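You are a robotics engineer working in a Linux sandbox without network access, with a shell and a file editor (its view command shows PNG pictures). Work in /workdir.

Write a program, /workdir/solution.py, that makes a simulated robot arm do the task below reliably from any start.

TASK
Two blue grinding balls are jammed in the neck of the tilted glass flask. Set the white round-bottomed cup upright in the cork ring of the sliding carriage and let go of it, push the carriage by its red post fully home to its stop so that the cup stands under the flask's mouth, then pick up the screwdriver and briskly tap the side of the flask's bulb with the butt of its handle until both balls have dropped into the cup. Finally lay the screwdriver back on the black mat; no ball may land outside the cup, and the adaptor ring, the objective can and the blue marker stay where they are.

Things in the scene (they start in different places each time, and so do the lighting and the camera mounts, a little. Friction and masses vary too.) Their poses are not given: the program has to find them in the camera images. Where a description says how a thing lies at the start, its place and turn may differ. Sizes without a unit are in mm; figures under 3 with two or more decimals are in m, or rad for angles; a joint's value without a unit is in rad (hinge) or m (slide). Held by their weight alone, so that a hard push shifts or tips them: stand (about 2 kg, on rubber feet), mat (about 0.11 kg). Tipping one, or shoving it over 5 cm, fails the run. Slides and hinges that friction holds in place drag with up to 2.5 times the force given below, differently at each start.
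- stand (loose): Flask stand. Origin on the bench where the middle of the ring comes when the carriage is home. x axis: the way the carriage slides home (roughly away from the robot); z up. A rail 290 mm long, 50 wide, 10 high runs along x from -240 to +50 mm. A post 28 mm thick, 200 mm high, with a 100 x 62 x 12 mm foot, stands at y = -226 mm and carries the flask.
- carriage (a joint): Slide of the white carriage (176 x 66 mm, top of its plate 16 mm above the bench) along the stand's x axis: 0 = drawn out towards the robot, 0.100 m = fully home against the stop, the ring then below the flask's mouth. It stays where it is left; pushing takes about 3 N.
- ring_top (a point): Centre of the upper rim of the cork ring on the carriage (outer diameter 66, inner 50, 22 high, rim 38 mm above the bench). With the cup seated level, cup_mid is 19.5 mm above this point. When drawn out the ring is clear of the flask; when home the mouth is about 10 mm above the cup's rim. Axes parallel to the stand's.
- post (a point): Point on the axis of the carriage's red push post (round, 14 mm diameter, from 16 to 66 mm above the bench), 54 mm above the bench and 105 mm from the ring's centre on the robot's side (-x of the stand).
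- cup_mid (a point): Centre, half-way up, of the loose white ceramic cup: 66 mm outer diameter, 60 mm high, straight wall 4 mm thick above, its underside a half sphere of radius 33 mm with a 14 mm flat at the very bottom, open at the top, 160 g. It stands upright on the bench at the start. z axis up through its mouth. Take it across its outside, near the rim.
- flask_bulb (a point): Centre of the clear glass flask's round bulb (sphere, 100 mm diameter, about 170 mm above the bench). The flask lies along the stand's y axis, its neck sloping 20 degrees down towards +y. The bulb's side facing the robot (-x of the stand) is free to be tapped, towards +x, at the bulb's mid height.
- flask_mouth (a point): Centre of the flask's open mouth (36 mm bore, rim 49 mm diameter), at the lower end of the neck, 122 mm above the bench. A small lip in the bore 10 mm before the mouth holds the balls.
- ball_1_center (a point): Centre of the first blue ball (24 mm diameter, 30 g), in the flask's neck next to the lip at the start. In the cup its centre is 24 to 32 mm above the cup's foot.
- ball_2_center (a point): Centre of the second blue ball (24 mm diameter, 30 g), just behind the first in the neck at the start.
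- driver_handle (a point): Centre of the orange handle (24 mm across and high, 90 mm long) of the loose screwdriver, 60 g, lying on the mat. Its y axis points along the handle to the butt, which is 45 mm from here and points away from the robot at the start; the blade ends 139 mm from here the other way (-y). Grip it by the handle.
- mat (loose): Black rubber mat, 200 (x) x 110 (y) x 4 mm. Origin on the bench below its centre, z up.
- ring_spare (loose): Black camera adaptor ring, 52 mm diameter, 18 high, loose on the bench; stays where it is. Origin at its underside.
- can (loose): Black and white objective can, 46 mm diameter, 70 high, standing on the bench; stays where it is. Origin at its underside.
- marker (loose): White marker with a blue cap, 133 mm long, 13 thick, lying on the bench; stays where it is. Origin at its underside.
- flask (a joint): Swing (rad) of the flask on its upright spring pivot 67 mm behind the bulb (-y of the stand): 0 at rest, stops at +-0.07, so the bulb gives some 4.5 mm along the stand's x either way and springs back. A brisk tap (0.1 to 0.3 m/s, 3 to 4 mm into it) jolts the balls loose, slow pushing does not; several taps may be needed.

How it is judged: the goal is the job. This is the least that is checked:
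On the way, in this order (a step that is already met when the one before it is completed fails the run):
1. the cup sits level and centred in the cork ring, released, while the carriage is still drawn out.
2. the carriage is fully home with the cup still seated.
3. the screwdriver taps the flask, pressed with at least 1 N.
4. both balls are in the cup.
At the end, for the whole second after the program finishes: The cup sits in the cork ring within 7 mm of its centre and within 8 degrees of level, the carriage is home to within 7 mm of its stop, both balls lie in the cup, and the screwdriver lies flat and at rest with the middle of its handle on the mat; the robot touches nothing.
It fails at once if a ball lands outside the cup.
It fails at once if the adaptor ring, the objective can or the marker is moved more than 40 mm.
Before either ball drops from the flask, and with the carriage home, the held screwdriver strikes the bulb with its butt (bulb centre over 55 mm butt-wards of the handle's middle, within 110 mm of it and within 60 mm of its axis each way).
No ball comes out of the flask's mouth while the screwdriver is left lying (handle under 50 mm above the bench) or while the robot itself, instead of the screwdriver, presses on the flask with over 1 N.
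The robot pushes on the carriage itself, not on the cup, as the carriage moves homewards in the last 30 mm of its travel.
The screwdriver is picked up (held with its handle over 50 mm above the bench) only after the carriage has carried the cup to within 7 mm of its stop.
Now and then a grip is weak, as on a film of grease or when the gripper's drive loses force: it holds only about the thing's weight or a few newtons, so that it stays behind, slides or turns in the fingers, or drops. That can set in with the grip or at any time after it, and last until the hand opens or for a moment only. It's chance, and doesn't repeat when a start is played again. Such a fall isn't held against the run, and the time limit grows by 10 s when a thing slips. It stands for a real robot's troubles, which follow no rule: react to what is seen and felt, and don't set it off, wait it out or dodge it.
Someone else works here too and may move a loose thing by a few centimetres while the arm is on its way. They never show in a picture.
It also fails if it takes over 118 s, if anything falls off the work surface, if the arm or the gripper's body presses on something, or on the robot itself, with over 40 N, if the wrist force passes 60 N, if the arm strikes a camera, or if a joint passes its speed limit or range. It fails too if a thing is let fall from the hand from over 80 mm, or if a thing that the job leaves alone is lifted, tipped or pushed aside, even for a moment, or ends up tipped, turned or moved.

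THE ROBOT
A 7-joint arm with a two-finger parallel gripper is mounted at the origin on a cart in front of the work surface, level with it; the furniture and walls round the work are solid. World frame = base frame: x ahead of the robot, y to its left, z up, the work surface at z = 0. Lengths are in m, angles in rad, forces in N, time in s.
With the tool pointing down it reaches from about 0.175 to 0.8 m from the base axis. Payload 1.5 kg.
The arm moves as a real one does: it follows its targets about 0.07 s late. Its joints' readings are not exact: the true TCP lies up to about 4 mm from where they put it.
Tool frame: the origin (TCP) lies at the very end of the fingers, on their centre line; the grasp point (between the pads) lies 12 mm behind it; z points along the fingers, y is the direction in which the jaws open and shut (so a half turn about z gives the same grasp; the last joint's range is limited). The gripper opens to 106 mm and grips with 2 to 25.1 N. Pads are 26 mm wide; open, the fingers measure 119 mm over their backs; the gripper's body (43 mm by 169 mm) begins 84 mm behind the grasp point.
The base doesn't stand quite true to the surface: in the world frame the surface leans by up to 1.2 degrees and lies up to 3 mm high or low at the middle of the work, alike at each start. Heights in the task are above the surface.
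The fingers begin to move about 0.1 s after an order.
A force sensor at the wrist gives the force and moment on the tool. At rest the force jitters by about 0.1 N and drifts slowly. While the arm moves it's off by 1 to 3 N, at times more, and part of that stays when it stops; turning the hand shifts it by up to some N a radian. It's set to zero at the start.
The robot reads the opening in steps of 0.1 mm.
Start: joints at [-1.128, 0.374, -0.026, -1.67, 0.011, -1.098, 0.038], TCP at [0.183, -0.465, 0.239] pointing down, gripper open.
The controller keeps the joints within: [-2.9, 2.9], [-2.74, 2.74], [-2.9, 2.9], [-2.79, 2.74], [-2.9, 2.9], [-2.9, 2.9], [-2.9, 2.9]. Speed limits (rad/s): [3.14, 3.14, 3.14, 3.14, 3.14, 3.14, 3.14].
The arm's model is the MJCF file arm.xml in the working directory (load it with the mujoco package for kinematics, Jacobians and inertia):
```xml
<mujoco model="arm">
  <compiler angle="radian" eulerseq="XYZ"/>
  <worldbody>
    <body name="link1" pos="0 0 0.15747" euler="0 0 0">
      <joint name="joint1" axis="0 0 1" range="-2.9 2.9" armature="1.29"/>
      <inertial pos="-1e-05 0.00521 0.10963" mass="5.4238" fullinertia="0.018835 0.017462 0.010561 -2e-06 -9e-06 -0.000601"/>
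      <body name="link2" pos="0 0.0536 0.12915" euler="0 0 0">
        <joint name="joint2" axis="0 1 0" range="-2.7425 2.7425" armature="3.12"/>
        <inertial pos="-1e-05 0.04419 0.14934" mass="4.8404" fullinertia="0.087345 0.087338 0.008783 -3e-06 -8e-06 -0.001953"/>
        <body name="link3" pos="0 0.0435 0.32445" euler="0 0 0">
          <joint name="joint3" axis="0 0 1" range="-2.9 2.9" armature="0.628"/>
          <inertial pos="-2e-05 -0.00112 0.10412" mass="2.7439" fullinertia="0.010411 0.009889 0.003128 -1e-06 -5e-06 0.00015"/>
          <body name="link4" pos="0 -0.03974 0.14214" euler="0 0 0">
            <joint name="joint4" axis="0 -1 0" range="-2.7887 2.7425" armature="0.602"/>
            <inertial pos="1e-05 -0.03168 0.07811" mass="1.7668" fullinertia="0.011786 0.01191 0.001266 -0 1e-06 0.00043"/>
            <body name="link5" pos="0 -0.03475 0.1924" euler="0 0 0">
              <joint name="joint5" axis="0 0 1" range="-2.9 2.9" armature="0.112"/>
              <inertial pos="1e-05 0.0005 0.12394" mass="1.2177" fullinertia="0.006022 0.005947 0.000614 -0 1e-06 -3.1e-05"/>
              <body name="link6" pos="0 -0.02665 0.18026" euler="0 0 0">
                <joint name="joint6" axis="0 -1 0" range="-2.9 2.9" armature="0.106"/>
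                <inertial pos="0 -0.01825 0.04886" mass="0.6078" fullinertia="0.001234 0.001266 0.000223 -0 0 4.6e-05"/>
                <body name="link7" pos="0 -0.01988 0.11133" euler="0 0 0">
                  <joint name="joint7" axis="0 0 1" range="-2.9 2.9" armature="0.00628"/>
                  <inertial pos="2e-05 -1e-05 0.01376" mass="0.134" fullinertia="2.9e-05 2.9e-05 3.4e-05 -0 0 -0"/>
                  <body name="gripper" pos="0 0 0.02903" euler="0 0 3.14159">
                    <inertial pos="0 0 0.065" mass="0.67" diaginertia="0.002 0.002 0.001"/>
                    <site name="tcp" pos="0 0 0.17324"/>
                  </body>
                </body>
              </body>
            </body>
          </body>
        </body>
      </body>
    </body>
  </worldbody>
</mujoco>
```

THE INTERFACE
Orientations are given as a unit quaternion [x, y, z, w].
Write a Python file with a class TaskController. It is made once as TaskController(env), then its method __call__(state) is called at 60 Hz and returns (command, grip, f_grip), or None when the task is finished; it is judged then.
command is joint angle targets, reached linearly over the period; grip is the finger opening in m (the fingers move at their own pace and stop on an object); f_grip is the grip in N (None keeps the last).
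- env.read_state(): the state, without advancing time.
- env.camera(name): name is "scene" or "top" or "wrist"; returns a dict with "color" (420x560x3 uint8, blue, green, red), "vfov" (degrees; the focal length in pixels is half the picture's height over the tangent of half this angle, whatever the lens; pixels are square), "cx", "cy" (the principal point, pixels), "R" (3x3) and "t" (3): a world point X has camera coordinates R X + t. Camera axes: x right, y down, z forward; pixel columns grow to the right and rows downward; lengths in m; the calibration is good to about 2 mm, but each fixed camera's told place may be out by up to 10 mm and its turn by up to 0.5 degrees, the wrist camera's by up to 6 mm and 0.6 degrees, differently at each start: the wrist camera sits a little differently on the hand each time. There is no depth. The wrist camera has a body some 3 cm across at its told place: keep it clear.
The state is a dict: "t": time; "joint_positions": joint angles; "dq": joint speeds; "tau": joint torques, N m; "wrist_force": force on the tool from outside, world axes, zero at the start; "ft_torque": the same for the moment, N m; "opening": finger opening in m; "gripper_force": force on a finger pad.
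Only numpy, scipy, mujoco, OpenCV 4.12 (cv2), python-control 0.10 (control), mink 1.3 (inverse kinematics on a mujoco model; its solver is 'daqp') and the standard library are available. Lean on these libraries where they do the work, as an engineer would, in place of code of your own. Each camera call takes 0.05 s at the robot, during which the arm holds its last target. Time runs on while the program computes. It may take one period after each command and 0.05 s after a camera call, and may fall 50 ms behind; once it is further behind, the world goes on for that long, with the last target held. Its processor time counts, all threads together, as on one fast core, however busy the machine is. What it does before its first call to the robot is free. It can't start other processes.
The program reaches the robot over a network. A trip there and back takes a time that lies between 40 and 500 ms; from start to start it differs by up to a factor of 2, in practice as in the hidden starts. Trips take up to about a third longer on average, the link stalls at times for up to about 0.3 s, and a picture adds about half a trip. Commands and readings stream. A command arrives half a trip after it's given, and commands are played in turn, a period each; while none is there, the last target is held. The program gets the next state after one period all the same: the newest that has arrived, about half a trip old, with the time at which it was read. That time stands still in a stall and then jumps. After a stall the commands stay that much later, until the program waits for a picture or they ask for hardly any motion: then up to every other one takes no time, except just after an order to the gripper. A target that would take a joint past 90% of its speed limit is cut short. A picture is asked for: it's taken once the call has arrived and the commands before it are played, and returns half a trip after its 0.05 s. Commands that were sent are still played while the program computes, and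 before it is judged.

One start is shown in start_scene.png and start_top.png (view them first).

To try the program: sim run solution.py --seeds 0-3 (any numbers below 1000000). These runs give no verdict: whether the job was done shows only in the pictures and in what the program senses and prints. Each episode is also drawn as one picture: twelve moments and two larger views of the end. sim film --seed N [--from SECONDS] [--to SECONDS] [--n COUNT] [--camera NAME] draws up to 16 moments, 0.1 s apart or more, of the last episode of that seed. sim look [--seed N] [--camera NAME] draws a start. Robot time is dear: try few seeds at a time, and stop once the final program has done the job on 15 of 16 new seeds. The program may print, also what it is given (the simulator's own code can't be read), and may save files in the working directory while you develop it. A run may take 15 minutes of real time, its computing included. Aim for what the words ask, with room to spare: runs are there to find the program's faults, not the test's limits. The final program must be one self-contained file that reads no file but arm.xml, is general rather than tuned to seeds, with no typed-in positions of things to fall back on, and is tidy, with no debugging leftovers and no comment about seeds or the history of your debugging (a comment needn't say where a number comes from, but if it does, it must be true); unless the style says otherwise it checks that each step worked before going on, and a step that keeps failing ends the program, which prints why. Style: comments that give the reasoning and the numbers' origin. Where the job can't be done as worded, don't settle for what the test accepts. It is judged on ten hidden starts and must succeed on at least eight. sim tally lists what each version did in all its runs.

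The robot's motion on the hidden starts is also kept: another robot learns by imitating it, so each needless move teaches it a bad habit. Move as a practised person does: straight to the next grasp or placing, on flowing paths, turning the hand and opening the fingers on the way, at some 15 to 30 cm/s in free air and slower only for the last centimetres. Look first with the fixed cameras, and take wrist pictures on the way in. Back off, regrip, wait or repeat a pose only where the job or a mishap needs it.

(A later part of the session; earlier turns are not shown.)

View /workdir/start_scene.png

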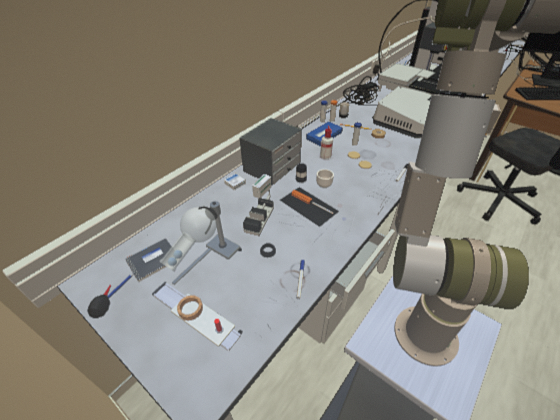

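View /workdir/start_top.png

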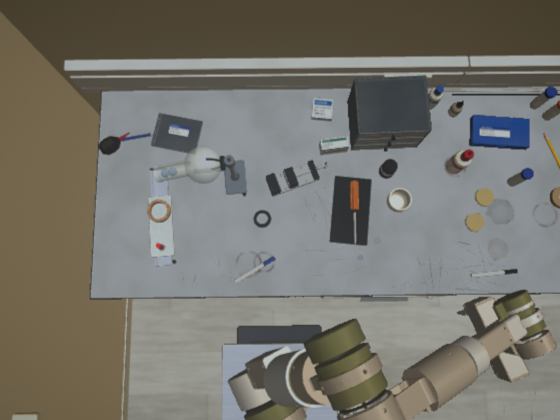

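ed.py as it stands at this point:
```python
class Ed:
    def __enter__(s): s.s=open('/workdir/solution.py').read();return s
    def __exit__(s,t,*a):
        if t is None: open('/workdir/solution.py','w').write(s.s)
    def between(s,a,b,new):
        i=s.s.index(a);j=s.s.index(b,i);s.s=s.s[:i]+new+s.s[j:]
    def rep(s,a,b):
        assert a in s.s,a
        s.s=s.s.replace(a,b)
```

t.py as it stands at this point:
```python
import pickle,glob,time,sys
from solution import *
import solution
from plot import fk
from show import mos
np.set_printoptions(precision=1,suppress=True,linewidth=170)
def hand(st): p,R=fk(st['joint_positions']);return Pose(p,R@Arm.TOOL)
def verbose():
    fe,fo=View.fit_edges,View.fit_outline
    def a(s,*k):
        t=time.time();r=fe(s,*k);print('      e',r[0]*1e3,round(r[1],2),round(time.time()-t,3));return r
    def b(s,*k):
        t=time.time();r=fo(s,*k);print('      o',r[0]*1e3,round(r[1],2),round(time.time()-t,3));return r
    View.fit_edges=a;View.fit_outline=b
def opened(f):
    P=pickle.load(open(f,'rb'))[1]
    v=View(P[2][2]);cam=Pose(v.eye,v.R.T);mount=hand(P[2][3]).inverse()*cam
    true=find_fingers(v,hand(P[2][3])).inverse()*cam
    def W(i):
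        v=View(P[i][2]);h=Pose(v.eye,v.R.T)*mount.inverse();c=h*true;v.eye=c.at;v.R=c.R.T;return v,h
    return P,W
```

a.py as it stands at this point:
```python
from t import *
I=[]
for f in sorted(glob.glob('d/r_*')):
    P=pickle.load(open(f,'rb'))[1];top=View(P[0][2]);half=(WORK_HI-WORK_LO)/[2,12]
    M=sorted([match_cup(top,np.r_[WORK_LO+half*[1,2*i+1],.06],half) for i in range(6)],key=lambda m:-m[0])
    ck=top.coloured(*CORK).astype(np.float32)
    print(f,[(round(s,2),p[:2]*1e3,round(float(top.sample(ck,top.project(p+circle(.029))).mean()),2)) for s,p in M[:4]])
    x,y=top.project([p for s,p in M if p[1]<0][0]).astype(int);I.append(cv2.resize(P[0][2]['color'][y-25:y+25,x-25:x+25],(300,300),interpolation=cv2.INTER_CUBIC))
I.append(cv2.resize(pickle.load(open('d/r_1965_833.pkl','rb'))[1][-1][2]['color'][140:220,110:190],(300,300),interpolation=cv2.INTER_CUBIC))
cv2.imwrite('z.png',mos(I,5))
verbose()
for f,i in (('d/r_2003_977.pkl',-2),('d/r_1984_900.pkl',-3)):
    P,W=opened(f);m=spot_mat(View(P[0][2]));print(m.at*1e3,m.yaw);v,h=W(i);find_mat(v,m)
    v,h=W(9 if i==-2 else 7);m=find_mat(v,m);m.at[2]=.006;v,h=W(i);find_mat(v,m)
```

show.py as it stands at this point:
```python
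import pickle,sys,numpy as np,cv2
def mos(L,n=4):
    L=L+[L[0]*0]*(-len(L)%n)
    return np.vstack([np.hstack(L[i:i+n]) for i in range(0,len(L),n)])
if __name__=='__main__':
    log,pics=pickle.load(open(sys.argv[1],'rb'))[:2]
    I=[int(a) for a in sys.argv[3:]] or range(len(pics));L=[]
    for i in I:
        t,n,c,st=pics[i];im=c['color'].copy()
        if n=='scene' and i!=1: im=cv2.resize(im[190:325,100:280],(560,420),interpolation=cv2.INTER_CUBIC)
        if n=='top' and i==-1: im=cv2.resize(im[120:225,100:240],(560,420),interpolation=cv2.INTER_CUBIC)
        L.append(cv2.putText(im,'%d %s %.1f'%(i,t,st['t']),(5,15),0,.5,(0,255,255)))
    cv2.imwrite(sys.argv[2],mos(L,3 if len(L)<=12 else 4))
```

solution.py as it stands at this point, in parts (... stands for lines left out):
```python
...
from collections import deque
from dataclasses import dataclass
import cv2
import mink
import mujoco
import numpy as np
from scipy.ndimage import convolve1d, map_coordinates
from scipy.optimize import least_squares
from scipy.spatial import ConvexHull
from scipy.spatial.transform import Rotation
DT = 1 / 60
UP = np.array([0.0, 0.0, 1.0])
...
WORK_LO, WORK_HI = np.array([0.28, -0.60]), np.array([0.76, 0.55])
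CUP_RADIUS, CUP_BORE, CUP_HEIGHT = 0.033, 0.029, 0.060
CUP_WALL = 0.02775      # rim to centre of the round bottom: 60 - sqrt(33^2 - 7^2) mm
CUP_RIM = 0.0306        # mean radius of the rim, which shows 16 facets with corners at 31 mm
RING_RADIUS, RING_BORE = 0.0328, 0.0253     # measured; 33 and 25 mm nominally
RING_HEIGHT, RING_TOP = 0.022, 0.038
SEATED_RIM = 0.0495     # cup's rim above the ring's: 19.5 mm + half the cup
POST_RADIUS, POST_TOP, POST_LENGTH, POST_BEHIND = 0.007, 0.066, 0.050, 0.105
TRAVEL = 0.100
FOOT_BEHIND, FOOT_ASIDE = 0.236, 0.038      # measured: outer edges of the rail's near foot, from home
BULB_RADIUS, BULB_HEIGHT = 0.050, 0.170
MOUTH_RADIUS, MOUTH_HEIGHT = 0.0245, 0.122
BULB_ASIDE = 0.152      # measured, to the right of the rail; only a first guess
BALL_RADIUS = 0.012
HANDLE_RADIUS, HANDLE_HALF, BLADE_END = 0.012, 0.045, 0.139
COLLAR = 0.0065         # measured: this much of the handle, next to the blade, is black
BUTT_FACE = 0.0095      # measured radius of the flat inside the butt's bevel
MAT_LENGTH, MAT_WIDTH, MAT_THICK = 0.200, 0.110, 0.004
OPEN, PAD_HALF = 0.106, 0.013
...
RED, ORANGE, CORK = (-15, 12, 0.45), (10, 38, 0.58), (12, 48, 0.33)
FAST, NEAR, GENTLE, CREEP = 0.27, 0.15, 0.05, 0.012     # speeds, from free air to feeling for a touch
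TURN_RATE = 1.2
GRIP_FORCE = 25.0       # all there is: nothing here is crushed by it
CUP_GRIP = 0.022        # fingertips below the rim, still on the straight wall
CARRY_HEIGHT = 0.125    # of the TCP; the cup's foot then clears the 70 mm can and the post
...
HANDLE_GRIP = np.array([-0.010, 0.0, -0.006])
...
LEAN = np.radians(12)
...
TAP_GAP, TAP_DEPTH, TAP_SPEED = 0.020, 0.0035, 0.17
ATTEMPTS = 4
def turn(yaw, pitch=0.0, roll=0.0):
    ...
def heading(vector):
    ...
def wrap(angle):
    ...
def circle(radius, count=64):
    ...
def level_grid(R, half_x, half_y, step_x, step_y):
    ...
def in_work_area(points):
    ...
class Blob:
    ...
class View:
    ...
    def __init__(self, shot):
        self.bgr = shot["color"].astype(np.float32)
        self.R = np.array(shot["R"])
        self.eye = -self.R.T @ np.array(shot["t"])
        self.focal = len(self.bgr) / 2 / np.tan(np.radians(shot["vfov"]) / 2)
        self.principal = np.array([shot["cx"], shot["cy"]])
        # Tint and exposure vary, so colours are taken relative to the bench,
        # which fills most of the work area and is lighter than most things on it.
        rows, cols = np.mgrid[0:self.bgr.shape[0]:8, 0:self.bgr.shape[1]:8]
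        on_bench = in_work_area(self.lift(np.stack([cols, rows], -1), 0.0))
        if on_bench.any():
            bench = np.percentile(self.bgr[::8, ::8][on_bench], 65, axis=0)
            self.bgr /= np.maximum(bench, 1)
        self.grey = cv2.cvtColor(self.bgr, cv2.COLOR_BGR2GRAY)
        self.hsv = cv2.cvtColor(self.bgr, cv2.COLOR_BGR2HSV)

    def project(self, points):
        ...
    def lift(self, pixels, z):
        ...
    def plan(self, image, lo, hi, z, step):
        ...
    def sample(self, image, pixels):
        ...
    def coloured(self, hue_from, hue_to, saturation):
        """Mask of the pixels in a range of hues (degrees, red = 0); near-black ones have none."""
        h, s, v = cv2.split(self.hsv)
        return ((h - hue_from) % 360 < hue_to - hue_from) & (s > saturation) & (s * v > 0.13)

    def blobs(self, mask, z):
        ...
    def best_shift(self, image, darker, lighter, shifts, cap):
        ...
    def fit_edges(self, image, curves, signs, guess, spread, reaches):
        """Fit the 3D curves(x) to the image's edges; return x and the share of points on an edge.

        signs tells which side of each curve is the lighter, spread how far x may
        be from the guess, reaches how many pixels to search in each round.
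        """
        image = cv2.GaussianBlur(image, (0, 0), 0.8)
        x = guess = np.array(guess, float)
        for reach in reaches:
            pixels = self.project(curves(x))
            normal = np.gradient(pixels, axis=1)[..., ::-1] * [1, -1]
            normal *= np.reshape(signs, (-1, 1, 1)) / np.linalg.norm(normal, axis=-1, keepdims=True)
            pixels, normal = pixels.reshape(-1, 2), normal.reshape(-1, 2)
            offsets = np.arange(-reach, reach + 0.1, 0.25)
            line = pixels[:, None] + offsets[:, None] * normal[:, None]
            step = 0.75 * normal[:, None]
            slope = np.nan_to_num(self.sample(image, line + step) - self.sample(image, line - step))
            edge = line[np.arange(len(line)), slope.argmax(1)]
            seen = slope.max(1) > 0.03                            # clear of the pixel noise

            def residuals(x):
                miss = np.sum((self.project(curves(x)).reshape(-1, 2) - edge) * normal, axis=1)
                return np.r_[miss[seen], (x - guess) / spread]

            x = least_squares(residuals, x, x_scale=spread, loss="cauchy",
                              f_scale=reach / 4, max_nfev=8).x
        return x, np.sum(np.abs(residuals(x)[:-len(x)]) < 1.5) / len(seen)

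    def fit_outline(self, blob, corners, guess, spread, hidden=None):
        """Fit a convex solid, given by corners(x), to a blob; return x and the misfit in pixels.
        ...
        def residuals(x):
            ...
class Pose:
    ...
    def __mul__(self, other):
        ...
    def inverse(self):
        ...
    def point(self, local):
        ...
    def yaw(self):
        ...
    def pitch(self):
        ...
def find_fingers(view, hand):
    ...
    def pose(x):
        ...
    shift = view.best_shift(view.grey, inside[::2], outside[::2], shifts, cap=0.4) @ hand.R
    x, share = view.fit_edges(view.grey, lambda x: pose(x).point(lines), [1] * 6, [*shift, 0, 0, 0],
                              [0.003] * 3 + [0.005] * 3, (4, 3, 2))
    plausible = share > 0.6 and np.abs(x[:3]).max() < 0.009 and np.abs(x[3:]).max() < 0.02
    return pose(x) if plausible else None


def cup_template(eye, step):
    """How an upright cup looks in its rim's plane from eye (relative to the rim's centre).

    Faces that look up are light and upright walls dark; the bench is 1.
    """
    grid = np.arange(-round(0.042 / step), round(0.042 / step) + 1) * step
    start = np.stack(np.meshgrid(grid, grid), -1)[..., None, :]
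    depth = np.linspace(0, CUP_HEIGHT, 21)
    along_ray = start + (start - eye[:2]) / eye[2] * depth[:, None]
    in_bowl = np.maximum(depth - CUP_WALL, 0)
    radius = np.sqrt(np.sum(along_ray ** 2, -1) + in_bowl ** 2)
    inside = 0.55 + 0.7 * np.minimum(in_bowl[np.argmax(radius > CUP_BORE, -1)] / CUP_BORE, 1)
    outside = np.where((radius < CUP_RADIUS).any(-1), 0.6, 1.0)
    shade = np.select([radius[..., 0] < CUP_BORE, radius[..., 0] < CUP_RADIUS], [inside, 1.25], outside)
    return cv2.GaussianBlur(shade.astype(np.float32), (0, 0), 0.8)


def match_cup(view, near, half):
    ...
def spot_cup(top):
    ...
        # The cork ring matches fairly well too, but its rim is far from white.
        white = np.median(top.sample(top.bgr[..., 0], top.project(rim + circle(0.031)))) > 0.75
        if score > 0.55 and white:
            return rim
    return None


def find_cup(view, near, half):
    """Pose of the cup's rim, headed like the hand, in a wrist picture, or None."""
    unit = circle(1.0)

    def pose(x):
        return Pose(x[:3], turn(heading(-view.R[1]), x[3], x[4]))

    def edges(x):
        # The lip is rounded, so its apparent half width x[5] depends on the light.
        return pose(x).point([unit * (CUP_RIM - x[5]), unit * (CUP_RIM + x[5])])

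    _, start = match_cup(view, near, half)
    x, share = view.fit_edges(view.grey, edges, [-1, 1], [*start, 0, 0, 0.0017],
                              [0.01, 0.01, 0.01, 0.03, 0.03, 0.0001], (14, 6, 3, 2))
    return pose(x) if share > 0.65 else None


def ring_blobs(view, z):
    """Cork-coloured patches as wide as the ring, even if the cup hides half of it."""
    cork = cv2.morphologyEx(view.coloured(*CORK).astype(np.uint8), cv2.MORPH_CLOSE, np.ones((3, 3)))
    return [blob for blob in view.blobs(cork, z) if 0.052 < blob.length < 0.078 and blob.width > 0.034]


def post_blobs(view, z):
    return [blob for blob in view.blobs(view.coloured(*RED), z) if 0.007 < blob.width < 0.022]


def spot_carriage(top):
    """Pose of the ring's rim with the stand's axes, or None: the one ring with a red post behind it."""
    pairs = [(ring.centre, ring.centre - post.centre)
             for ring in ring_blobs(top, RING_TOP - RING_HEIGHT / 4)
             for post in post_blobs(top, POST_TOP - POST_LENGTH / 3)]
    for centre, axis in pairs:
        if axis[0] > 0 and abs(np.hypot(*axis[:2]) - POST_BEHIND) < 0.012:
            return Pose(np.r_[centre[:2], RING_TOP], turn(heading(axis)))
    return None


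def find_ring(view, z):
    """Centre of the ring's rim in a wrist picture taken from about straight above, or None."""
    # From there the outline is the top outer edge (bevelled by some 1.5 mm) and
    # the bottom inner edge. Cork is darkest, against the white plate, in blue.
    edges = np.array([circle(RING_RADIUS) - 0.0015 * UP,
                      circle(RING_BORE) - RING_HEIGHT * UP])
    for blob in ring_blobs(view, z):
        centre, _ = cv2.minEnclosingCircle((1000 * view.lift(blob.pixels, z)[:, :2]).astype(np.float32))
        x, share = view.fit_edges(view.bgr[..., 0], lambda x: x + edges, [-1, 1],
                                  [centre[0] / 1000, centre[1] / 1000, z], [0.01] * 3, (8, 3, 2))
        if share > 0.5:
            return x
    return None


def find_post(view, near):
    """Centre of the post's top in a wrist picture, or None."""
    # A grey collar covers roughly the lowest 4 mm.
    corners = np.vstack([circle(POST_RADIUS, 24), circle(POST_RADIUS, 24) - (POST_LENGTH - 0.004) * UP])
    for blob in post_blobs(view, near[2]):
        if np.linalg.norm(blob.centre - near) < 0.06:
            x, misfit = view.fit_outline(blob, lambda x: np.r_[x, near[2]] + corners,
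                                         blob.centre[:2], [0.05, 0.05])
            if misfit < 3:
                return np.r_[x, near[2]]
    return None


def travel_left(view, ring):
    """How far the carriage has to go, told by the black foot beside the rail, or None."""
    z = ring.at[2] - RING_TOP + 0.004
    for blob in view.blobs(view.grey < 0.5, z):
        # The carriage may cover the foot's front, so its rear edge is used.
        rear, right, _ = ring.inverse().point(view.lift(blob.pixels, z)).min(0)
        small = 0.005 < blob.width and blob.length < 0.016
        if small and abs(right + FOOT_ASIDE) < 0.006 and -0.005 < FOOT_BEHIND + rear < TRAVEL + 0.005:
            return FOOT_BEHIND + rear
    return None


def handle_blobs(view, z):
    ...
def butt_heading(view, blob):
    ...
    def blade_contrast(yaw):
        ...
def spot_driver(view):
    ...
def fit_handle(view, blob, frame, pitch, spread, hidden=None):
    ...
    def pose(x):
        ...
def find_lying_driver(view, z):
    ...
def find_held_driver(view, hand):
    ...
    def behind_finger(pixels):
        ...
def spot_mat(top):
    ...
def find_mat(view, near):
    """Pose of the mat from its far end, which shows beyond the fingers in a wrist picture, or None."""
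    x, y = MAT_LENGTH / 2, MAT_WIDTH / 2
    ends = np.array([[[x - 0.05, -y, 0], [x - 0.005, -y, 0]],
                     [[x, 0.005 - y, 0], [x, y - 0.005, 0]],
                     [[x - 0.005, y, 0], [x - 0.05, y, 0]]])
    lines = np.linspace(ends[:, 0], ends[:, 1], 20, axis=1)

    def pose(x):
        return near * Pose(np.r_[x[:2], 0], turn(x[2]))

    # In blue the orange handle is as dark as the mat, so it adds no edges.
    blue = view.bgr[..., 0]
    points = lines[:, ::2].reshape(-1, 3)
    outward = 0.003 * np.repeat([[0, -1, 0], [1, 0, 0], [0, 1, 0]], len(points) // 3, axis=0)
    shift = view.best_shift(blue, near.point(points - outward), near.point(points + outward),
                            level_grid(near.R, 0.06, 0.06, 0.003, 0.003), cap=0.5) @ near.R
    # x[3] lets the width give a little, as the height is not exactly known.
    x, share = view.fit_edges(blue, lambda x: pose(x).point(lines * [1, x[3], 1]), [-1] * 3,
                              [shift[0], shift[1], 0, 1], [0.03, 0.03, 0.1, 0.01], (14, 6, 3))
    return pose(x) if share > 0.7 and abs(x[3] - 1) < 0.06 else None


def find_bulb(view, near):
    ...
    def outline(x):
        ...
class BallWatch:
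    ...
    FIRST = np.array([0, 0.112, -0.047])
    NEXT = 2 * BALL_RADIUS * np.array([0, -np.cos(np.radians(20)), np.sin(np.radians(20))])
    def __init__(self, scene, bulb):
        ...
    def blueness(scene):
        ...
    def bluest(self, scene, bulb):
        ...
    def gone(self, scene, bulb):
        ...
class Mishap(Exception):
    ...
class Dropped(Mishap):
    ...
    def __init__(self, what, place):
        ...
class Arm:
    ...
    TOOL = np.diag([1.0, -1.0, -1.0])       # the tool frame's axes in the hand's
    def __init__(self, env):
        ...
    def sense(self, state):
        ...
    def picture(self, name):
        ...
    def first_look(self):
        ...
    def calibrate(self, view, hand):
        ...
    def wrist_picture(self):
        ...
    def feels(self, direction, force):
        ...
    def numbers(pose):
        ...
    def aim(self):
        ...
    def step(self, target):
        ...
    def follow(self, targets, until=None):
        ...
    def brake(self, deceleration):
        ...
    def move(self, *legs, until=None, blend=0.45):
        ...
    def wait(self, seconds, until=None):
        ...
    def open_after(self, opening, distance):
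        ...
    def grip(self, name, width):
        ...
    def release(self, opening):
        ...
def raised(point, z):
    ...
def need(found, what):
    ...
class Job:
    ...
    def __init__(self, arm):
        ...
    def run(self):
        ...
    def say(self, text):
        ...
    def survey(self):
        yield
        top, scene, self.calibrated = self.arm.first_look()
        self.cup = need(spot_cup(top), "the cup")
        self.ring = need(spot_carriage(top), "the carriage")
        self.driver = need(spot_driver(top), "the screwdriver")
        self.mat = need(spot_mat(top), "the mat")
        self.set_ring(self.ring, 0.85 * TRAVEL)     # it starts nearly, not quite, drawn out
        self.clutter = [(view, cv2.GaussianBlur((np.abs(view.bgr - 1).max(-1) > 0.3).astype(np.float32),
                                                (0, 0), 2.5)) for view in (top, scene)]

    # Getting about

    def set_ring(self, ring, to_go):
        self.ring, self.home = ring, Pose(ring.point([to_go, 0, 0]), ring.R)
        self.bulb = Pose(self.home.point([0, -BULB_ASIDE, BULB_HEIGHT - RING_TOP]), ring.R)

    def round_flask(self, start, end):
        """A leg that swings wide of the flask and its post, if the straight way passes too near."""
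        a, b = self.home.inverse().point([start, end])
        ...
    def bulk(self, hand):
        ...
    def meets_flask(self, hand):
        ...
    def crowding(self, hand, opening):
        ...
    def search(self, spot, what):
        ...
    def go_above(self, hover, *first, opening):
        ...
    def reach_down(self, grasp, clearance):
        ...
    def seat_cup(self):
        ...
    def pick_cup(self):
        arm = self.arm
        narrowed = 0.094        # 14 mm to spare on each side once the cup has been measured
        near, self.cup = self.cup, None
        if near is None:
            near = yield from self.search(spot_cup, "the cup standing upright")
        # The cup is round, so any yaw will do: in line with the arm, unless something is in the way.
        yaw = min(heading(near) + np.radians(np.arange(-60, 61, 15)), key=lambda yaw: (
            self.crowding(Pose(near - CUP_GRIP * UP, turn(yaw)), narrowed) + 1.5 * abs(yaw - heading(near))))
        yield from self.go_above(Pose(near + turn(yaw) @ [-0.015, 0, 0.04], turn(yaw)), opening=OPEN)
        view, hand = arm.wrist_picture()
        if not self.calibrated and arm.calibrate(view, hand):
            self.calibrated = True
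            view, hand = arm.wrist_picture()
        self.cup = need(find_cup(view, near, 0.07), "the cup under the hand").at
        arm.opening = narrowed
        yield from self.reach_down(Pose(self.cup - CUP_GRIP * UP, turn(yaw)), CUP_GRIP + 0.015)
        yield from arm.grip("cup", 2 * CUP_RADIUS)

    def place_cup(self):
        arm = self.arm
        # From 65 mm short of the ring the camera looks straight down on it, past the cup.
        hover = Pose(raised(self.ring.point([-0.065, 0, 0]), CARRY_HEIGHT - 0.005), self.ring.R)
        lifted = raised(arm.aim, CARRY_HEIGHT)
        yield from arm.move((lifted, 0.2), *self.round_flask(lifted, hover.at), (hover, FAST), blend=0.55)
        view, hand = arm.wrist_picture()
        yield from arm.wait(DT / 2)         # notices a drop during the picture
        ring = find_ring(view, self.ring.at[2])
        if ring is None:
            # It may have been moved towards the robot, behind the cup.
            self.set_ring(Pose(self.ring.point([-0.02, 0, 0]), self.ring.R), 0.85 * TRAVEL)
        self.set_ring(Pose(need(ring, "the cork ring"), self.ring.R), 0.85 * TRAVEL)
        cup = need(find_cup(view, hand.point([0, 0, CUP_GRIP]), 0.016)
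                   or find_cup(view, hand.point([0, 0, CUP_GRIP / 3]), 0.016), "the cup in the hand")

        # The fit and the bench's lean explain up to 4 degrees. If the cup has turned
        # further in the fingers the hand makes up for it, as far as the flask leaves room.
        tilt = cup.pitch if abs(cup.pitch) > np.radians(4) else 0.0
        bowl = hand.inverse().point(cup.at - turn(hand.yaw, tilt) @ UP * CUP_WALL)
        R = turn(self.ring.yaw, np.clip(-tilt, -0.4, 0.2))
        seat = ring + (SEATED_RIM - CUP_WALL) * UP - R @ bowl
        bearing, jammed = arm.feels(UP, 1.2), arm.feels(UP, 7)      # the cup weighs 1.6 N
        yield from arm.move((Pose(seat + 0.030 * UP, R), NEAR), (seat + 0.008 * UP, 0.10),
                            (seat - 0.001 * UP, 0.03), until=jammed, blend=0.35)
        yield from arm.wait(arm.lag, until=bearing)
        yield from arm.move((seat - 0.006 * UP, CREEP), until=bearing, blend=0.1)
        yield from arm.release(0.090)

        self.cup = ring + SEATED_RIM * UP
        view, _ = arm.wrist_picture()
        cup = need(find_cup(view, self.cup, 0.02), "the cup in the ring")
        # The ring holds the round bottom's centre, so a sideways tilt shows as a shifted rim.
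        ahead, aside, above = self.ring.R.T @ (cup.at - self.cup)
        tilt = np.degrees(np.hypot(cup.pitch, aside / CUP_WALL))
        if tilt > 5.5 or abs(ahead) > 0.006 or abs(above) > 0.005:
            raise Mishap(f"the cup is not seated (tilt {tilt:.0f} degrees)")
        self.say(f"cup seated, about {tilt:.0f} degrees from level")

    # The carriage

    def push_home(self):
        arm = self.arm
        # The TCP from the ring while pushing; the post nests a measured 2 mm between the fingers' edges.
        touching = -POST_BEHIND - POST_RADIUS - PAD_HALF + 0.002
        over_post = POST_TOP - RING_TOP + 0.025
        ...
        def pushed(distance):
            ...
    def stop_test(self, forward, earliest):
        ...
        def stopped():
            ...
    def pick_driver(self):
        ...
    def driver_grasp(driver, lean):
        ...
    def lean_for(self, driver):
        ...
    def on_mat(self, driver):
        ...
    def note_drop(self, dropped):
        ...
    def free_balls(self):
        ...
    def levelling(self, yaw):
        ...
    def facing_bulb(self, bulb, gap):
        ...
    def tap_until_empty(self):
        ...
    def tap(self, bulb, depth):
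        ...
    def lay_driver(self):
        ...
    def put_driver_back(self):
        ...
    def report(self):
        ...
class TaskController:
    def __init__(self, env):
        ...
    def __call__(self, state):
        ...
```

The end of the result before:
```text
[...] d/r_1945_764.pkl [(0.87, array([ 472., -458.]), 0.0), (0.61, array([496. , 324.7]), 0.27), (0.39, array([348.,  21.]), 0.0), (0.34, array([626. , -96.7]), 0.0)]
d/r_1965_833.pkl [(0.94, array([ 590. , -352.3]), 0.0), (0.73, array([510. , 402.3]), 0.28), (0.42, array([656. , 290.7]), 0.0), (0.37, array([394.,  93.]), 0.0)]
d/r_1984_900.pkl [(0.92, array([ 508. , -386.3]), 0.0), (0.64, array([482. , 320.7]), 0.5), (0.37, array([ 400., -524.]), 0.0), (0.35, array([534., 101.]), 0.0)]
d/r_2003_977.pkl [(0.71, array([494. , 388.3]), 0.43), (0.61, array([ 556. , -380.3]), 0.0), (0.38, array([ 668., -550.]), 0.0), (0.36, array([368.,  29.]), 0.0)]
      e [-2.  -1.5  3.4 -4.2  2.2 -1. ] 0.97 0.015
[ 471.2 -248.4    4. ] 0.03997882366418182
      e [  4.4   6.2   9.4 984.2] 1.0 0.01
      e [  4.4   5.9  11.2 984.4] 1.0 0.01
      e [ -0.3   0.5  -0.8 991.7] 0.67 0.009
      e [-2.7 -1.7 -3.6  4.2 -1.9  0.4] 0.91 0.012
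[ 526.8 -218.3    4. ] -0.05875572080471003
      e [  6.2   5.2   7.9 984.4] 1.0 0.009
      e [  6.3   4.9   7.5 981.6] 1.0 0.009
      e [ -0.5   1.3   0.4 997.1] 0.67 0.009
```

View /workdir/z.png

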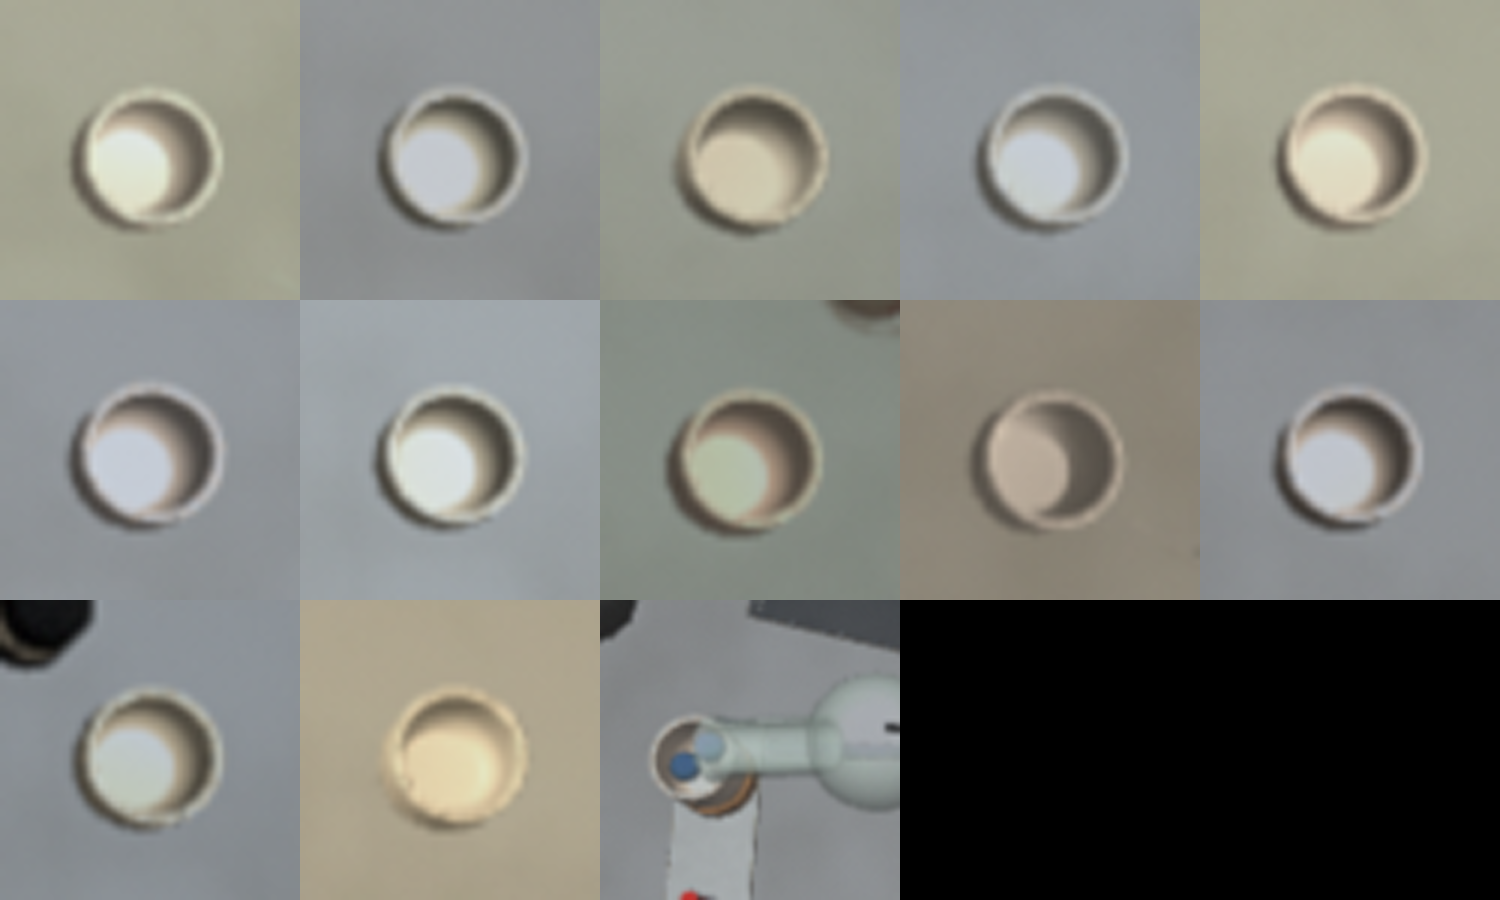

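```bash
cd /workdir; python - <<'E'
from ed import Ed
with Ed() as e:
    e.between("def cup_template","def find_cup",'''def cup_templates(eye, step):
    """How an upright cup looks in its rim's plane from eye (relative to the rim's centre).

    The bench is 1. Lit from above, faces that look up are lighter and upright
    walls darker; the further templates add a lamp on each side in turn.
    """
    grid = np.arange(-round(0.042 / step), round(0.042 / step) + 1) * step
    start = np.stack(np.meshgrid(grid, grid), -1)
    slant = (start - eye[:2]) / eye[2]

    def from_axis(depth):
        """Vector to a ray's point from the cup's axis or, in the bowl, from the bowl's centre."""
        level = start + slant * depth
        return np.concatenate([level, np.minimum(CUP_WALL - depth, 0) + 0 * level[..., :1]], -1)

    depths = np.linspace(0, CUP_HEIGHT, 21)
    radius = np.linalg.norm(from_axis(depths.reshape(-1, 1, 1, 1)), axis=-1)
    inside = radius[0] < CUP_BORE
    in_wall = np.where(inside, radius > CUP_BORE, radius < CUP_RADIUS)
    normal = from_axis(depths[in_wall.argmax(0)][..., None]) / np.where(inside, -CUP_BORE, CUP_RADIUS)[..., None]
    normal[in_wall[0]] = UP
    for lamp in [np.zeros(3), *circle(0.6, 4)]:
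        shade = np.minimum(0.55 + 0.7 * np.maximum(normal @ UP, 0) + np.maximum(normal @ lamp, 0), 1.3)
        yield cv2.GaussianBlur(np.where(in_wall.any(0), shade, 1).astype(np.float32), (0, 0), 0.8)


def match_cup(view, near, half):
    """Best (correlation, rim centre) of an upright cup within +-half of a rim centre."""
    step = 0.002
    templates = list(cup_templates(view.eye - near, step))
    margin = len(templates[0]) // 2
    grey, cork = (view.plan(image, near[:2] - half - step * margin, near[:2] + half + step * margin, near[2], step)
                  for image in (view.grey, view.coloured(*CORK).astype(np.float32)))
    scores = np.max([cv2.matchTemplate(grey, template, cv2.TM_CCOEFF_NORMED) for template in templates], axis=0)
    # The empty cork ring matches fairly well too; its colour gives it away.
    scores[cv2.blur(cork, (25, 25))[margin:-margin, margin:-margin] > 0.08] = 0
    _, score, _, cell = cv2.minMaxLoc(scores)
    return score, np.r_[near[:2] - half + step * np.array(cell), near[2]]


def spot_cup(top):
    """Rim centre of the cup standing anywhere on the bench, or None."""
    # The slant of the view changes along the bench, so each strip has its own templates.
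    strips = 5
    half = (WORK_HI - WORK_LO) / [2, 2 * strips]
    score, rim = max((match_cup(top, np.r_[WORK_LO + half * [1, 2 * i + 1], CUP_HEIGHT], half)
                      for i in range(strips)), key=lambda match: match[0])
    return rim if score > 0.6 else None


''')
    e.rep("    return pose(x) if share > 0.65 else None","    white = np.nanmedian(view.sample(view.bgr[..., 0], view.project(pose(x).point(unit * CUP_RIM)))) > 0.75\n    return pose(x) if share > 0.6 and white else None")
    e.between("            x = least_squares(residuals, x, x_scale","        return x, np.sum",'''            x = x + least_squares(lambda change: residuals(x + change), 0 * x, x_scale=spread,
                                  loss="cauchy", f_scale=reach / 3, max_nfev=20, ftol=1e-3).x
''')
    e.rep("[0.03, 0.03, 0.1, 0.01], (14","[0.003, 0.003, 0.03, 0.02], (14")
    e.rep('''        yield from arm.move((lifted, 0.2), *self.round_flask(lifted, hover.at), (hover, FAST), blend=0.55)
''','''
        def grip_failing():
            # Near the ring, the ring is the nearest place to put it anyway.
            return arm.state["gripper_force"] < GRIP_FORCE / 4 and np.linalg.norm(arm.aim - hover.at) > 0.10

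        if (yield from arm.move((lifted, 0.2), *self.round_flask(lifted, hover.at), (hover, FAST),
                                until=grip_failing, blend=0.55)):
            yield from self.set_cup_aside()
            raise Mishap("the grip on the cup went weak")
''')
    e.rep("    # The carriage\n",'''    def set_cup_aside(self):
        """Put the cup on the nearest bare bench: dropped at speed, it would roll over."""
        arm = self.arm
        top, mask = self.clutter[0]
        places = raised(arm.aim, 0) + level_grid(np.eye(3), 0.15, 0.15, 0.01, 0.01)
        room = np.vstack([circle(radius, 16) for radius in (0.015, 0.035, 0.055)])
        bare = top.sample(mask, top.project(places[:, None] + room)).max(1) < 0.25
        places = [*places[bare & in_work_area(places)], self.cup]      # where it stood is bare now
        place = raised(min(places, key=lambda place: np.linalg.norm((place - arm.aim)[:2])), CUP_HEIGHT)
        bearing = arm.feels(UP, 1.2)
        down = place - CUP_GRIP * UP
        yield from arm.move((raised(place, arm.aim[2]), NEAR), (down + 0.01 * UP, 0.2), (down, GENTLE), blend=0.3)
        yield from arm.move((down - 0.008 * UP, CREEP), until=bearing, blend=0.1)
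        yield from arm.release(OPEN)
        self.cup = place

    # The carriage
''')
    e.rep('''        h, s, v = cv2.split(self.hsv)
        return ((h - hue_from) % 360 < hue_to - hue_from) & (s > saturation) & (s * v > 0.13)''','''        hue, s, v = self.hsv
        in_range = ((hue > hue_from) & (hue < hue_to)) | (hue > hue_from + 360)
        return in_range & (s > saturation) & (s * v > 0.13)''')
    e.rep("self.hsv = cv2.cvtColor(self.bgr, cv2.COLOR_BGR2HSV)","self.hsv = cv2.split(cv2.cvtColor(self.bgr, cv2.COLOR_BGR2HSV))")
E
cat > a.py <<'E'
from t import *
sh=[];fe=View.fit_edges
def a(s,*k):
    r=fe(s,*k);sh.append(round(float(r[1]),2));return r
View.fit_edges=a
for f in sorted(glob.glob('d/g_*')+glob.glob('d/r_*')):
    d=pickle.load(open(f,'rb'));top=View(d['top'] if 'g_' in f else d[1][0][2]);half=(WORK_HI-WORK_LO)/[2,10];t=time.time()
    M=sorted([match_cup(top,np.r_[WORK_LO+half*[1,2*i+1],.06],half) for i in range(5)],key=lambda m:-m[0])
    def ck(v,p): return np.nanmax(v.sample(cv2.blur(v.hsv[1],(3,3)),v.project(p+np.vstack([circle(.015),circle(.025)]))))
    print(f,[(round(s,2),p[:2]*1e3) for s,p in M[:2]],'%.3f'%(time.time()-t),'sat %.2f'%ck(top,M[0][1]))
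    if 'r_' in f:
        P,W=opened(f);k=5 if '2003' in f else 3;sh.clear();t=time.time()
        v,h=W(k);c=find_cup(v,M[0][1],.07);o=[ck(v,c.at)*100,np.degrees(c.pitch)];dt=time.time()-t
        if '1945' not in f:
            v,h=W(k+1);c=find_cup(v,h.point([0,0,.022]),.016);r=find_ring(v,.038);o+=[ck(v,c.at)*100,np.degrees(c.pitch)];v,h=W(k+2);c=find_cup(v,r+.0495*UP,.02);o+=[np.degrees(c.pitch)]
            m=spot_mat(top);m.at[2]=.007
            for i in(-3,-2): find_mat(W(i)[0],m)
        print('      ',sh,np.array(o),'%.3f'%dt)
E
python a.py; python show.py d/r_1965_833.pkl z.png 9 11 -1
```

View /workdir/z.png

```text
d/g_1799214737338_978.pkl [(0.86, array([ 484., -346.])), (0.6, array([522., 274.]))] 0.027 sat 0.18
d/g_1799214737516_973.pkl [(0.9, array([ 590., -384.])), (0.57, array([ 434., -358.]))] 0.026 sat 0.14
d/g_1799214737795_977.pkl [(0.93, array([ 528., -454.])), (0.63, array([374., 174.]))] 0.026 sat 0.05
d/g_1799214738096_976.pkl [(0.93, array([ 490., -414.])), (0.57, array([520., 250.]))] 0.026 sat 0.03
d/g_1799214742968_1011.pkl [(0.93, array([ 540., -454.])), (0.56, array([760., 278.]))] 0.028 sat 0.29
d/g_1799214743309_1008.pkl [(0.89, array([ 494., -384.])), (0.57, array([752., 282.]))] 0.027 sat 0.19
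d/g_1799214743704_1014.pkl [(0.92, array([ 548., -432.])), (0.57, array([756., 278.]))] 0.026 sat 0.14
d/g_1799214744405_1017.pkl [(0.93, array([ 526., -436.])), (0.57, array([758., 280.]))] 0.026 sat 0.18
d/g_1799214748562_1040.pkl [(0.89, array([ 516., -404.])), (0.59, array([546., 326.]))] 0.027 sat 0.27
d/g_1799214748898_1043.pkl [(0.89, array([ 466., -434.])), (0.55, array([ 372., -370.]))] 0.026 sat 0.21
d/r_1691_236.pkl [(0.9, array([ 496., -422.])), (0.57, array([760., 284.]))] 0.026 sat 0.11
       [1.0, 0.98, 1.0, 0.99, 1.0, 1.0] [18.9  3.8 10.   2.   2.8] 0.017
d/r_1693_241.pkl [(0.94, array([ 508., -368.])), (0.91, array([ 508., -370.]))] 0.027 sat 0.17
       [1.0, 0.95, 0.23, 1.0, 1.0, 1.0, 1.0] [20.9  0.7 20.8  0.5  1.3] 0.016
d/r_1694_234.pkl [(0.87, array([ 526., -406.])), (0.58, array([620., 216.]))] 0.026 sat 0.14
       [1.0, 0.95, 0.21, 1.0, 0.96, 1.0, 1.0] [15.4  0.6 15.8  0.9  0.4] 0.016
d/r_1696_237.pkl [(0.92, array([ 586., -382.])), (0.58, array([ 456., -370.]))] 0.026 sat 0.14
       [0.91, 0.97, 1.0, 0.99, 1.0, 1.0] [22.3  1.9 19.5  1.   1.3] 0.015
d/r_1726_293.pkl [(0.93, array([ 556., -340.])), (0.57, array([370., 190.]))] 0.025 sat 0.09
       [1.0, 0.97, 1.0, 0.95, 1.0, 1.0] [20.9  4.1 16.3  1.7  2.6] 0.016
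d/r_1734_320.pkl [(0.93, array([ 518., -412.])), (0.56, array([760., 286.]))] 0.024 sat 0.18
Traceback (most recent call last):
  File "/workdir/a.py", line 15, in <module>
    v,h=W(k+1);c=find_cup(v,h.point([0,0,.022]),.016);r=find_ring(v,.038);o+=[ck(v,c.at)*100,np.degrees(c.pitch)];v,h=W(k+2);c=find_cup(v,r+.0495*UP,.02);o+=[np.degrees(c.pitch)]
                                                                                   ^^^^
AttributeError: 'NoneType' object has no attribute 'at'
```

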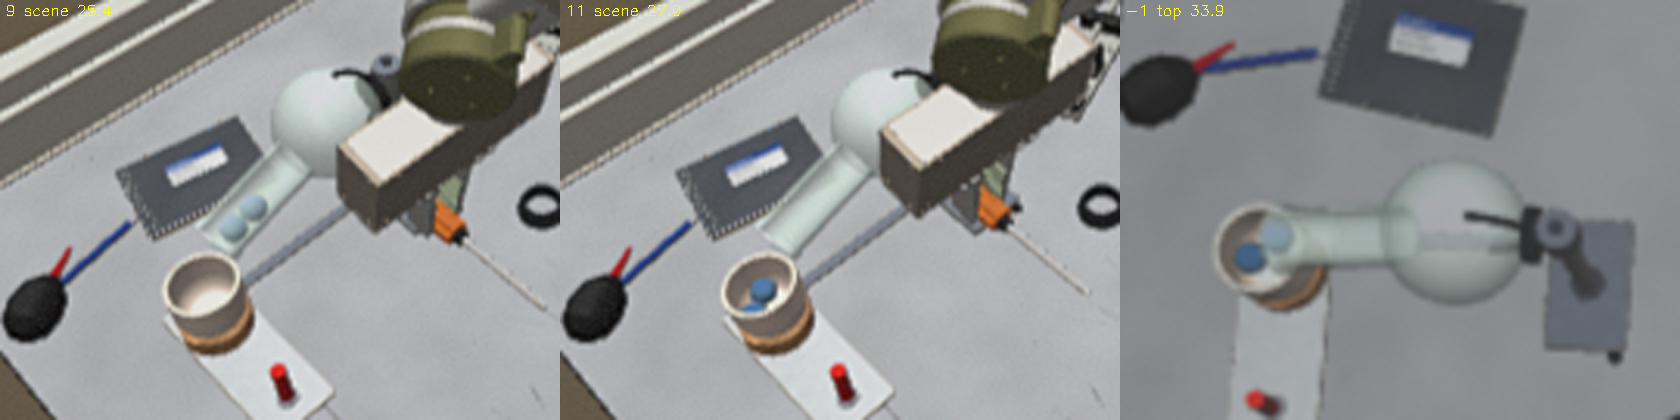

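```bash
cd /workdir; python - <<'E'
from ed import Ed
with Ed() as e:
    e.between("def match_cup","def find_cup",'''def match_cup(view, near, half, ring=None):
    """Best (correlation, rim centre) of an upright cup within +-half of a rim centre.

    The empty cork ring matches fairly well too, so its place can be left out.
    """
    step = 0.002
    templates = list(cup_templates(view.eye - near, step))
    border = half + step * (len(templates[0]) // 2)
    plan = view.plan(view.grey, near[:2] - border, near[:2] + border, near[2], step)
    scores = np.max([cv2.matchTemplate(plan, template, cv2.TM_CCOEFF_NORMED) for template in templates], axis=0)
    if ring:
        cv2.circle(scores, [int(n) for n in (ring.at[:2] - near[:2] + half) / step], round(0.04 / step), 0, -1)
    _, score, _, cell = cv2.minMaxLoc(scores)
    return score, np.r_[near[:2] - half + step * np.array(cell), near[2]]


def spot_cup(top, ring):
    """Rim centre of the cup standing anywhere on the bench, or None."""
    # The slant of the view changes along the bench, so each strip has its own templates.
    strips = 5
    half = (WORK_HI - WORK_LO) / [2, 2 * strips]
    score, rim = max((match_cup(top, np.r_[WORK_LO + half * [1, 2 * i + 1], CUP_HEIGHT], half, ring)
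                      for i in range(strips)), key=lambda match: match[0])
    return rim if score > 0.67 else None        # other things measured up to 0.63


''')
    e.between("def ring_blobs","def post_blobs","")
    e.rep('''    pairs = [(ring.centre, ring.centre - post.centre)
             for ring in ring_blobs(top, RING_TOP - RING_HEIGHT / 4)
''','''    cork = cv2.morphologyEx(top.coloured(*CORK).astype(np.uint8), cv2.MORPH_CLOSE, np.ones((3, 3)))
    pairs = [(ring.centre, ring.centre - post.centre)
             for ring in top.blobs(cork, RING_TOP - RING_HEIGHT / 4) if 0.045 < ring.width and ring.length < 0.080
''')
    e.between("def find_ring","def find_post",'''def find_ring(view, near):
    """Centre of the ring's rim in a wrist picture taken from about straight above, or None."""
    def edges(inset):
        # From there the outline is the top outer edge (bevelled by some 1.5 mm) and the bottom inner edge.
        return np.array([circle(RING_RADIUS - inset) - 0.0015 * UP, circle(RING_BORE + inset) - RING_HEIGHT * UP])

    blue = view.bgr[..., 0]     # where cork is darkest against the white plate
    on_cork, beside = (near.at + edges(inset)[:, ::3].reshape(-1, 3) for inset in (0.003, -0.003))
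    shift = view.best_shift(blue, on_cork, beside, level_grid(near.R, 0.06, 0.06, 0.002, 0.002), cap=0.4)
    x, share = view.fit_edges(blue, lambda x: x + edges(0), [-1, 1], near.at + shift, [0.01] * 3, (6, 3, 2))
    return x if share > 0.6 else None


''')
    e.rep("unit * CUP_RIM)))) > 0.75","unit * CUP_RIM)))) > 0.65")
    e.rep("find_ring(view, self.ring.at[2])","find_ring(view, self.ring)")
    e.rep('''        self.cup = need(spot_cup(top), "the cup")
        self.ring = need(spot_carriage(top), "the carriage")
''','''        self.set_ring(need(spot_carriage(top), "the carriage"))
        self.cup = need(spot_cup(top, self.ring), "the cup")
''')
    e.rep("        self.set_ring(self.ring, 0.85 * TRAVEL)     # it starts nearly, not quite, drawn out\n","")
    e.rep(", 0.85 * TRAVEL)",")")
    e.rep("    def set_ring(self, ring, to_go):\n",'''    def set_ring(self, ring, to_go=0.9 * TRAVEL):
        """Place the stand by its ring. Until measured, the carriage is taken as nearly drawn out."""
''')
    e.rep("self.search(spot_cup,","self.search(lambda top: spot_cup(top, self.ring),")
E
sed -i 's/,half) for/,half,spot_carriage(top)) for/; s/find_ring(v,.038)/find_ring(v,spot_carriage(top))/' a.py; python a.py
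```

```text
d/g_1799214737338_978.pkl [(0.86, array([ 484., -346.])), (0.6, array([522., 274.]))] 0.037 sat 0.18
d/g_1799214737516_973.pkl [(0.9, array([ 590., -384.])), (0.59, array([ 498., -236.]))] 0.037 sat 0.14
d/g_1799214737795_977.pkl [(0.93, array([ 528., -454.])), (0.63, array([374., 174.]))] 0.031 sat 0.05
d/g_1799214738096_976.pkl [(0.93, array([ 490., -414.])), (0.57, array([520., 250.]))] 0.031 sat 0.03
d/g_1799214742968_1011.pkl [(0.93, array([ 540., -454.])), (0.57, array([ 548., -190.]))] 0.042 sat 0.29
d/g_1799214743309_1008.pkl [(0.89, array([ 494., -384.])), (0.59, array([ 514., -186.]))] 0.036 sat 0.19
d/g_1799214743704_1014.pkl [(0.92, array([ 548., -432.])), (0.57, array([756., 278.]))] 0.037 sat 0.14
d/g_1799214744405_1017.pkl [(0.93, array([ 526., -436.])), (0.59, array([ 504., -138.]))] 0.031 sat 0.18
d/g_1799214748562_1040.pkl [(0.89, array([ 516., -404.])), (0.59, array([546., 326.]))] 0.035 sat 0.27
d/g_1799214748898_1043.pkl [(0.89, array([ 466., -434.])), (0.56, array([ 526., -248.]))] 0.032 sat 0.21
d/r_1691_236.pkl [(0.9, array([ 496., -422.])), (0.57, array([760., 284.]))] 0.032 sat 0.11
       [1.0, 0.98, 1.0, 0.99, 1.0, 1.0] [18.9  3.8 10.   2.   2.8] 0.017
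d/r_1693_241.pkl [(0.94, array([ 508., -368.])), (0.91, array([ 508., -370.]))] 0.059 sat 0.17
       [1.0, 0.95, 1.0, 1.0, 1.0, 1.0] [20.9  0.7 20.8  0.5  1.3] 0.016
d/r_1694_234.pkl [(0.87, array([ 526., -406.])), (0.58, array([620., 216.]))] 0.031 sat 0.14
       [1.0, 0.95, 1.0, 0.97, 1.0, 1.0] [15.4  0.6 15.8  0.9  0.4] 0.016
d/r_1696_237.pkl [(0.92, array([ 586., -382.])), (0.58, array([ 456., -370.]))] 0.043 sat 0.14
       [0.91, 0.97, 1.0, 0.99, 1.0, 1.0] [22.3  1.9 19.5  1.   1.2] 0.015
d/r_1726_293.pkl [(0.93, array([ 556., -340.])), (0.57, array([370., 190.]))] 0.032 sat 0.09
       [1.0, 0.97, 1.0, 0.95, 1.0, 1.0] [20.9  4.1 16.3  1.7  2.6] 0.016
d/r_1734_320.pkl [(0.93, array([ 518., -412.])), (0.56, array([760., 286.]))] 0.038 sat 0.18
Traceback (most recent call last):
  File "/workdir/a.py", line 15, in <module>
    v,h=W(k+1);c=find_cup(v,h.point([0,0,.022]),.016);r=find_ring(v,spot_carriage(top));o+=[ck(v,c.at)*100,np.degrees(c.pitch)];v,h=W(k+2);c=find_cup(v,r+.0495*UP,.02);o+=[np.degrees(c.pitch)]
                                                                                                 ^^^^
AttributeError: 'NoneType' object has no attribute 'at'
```

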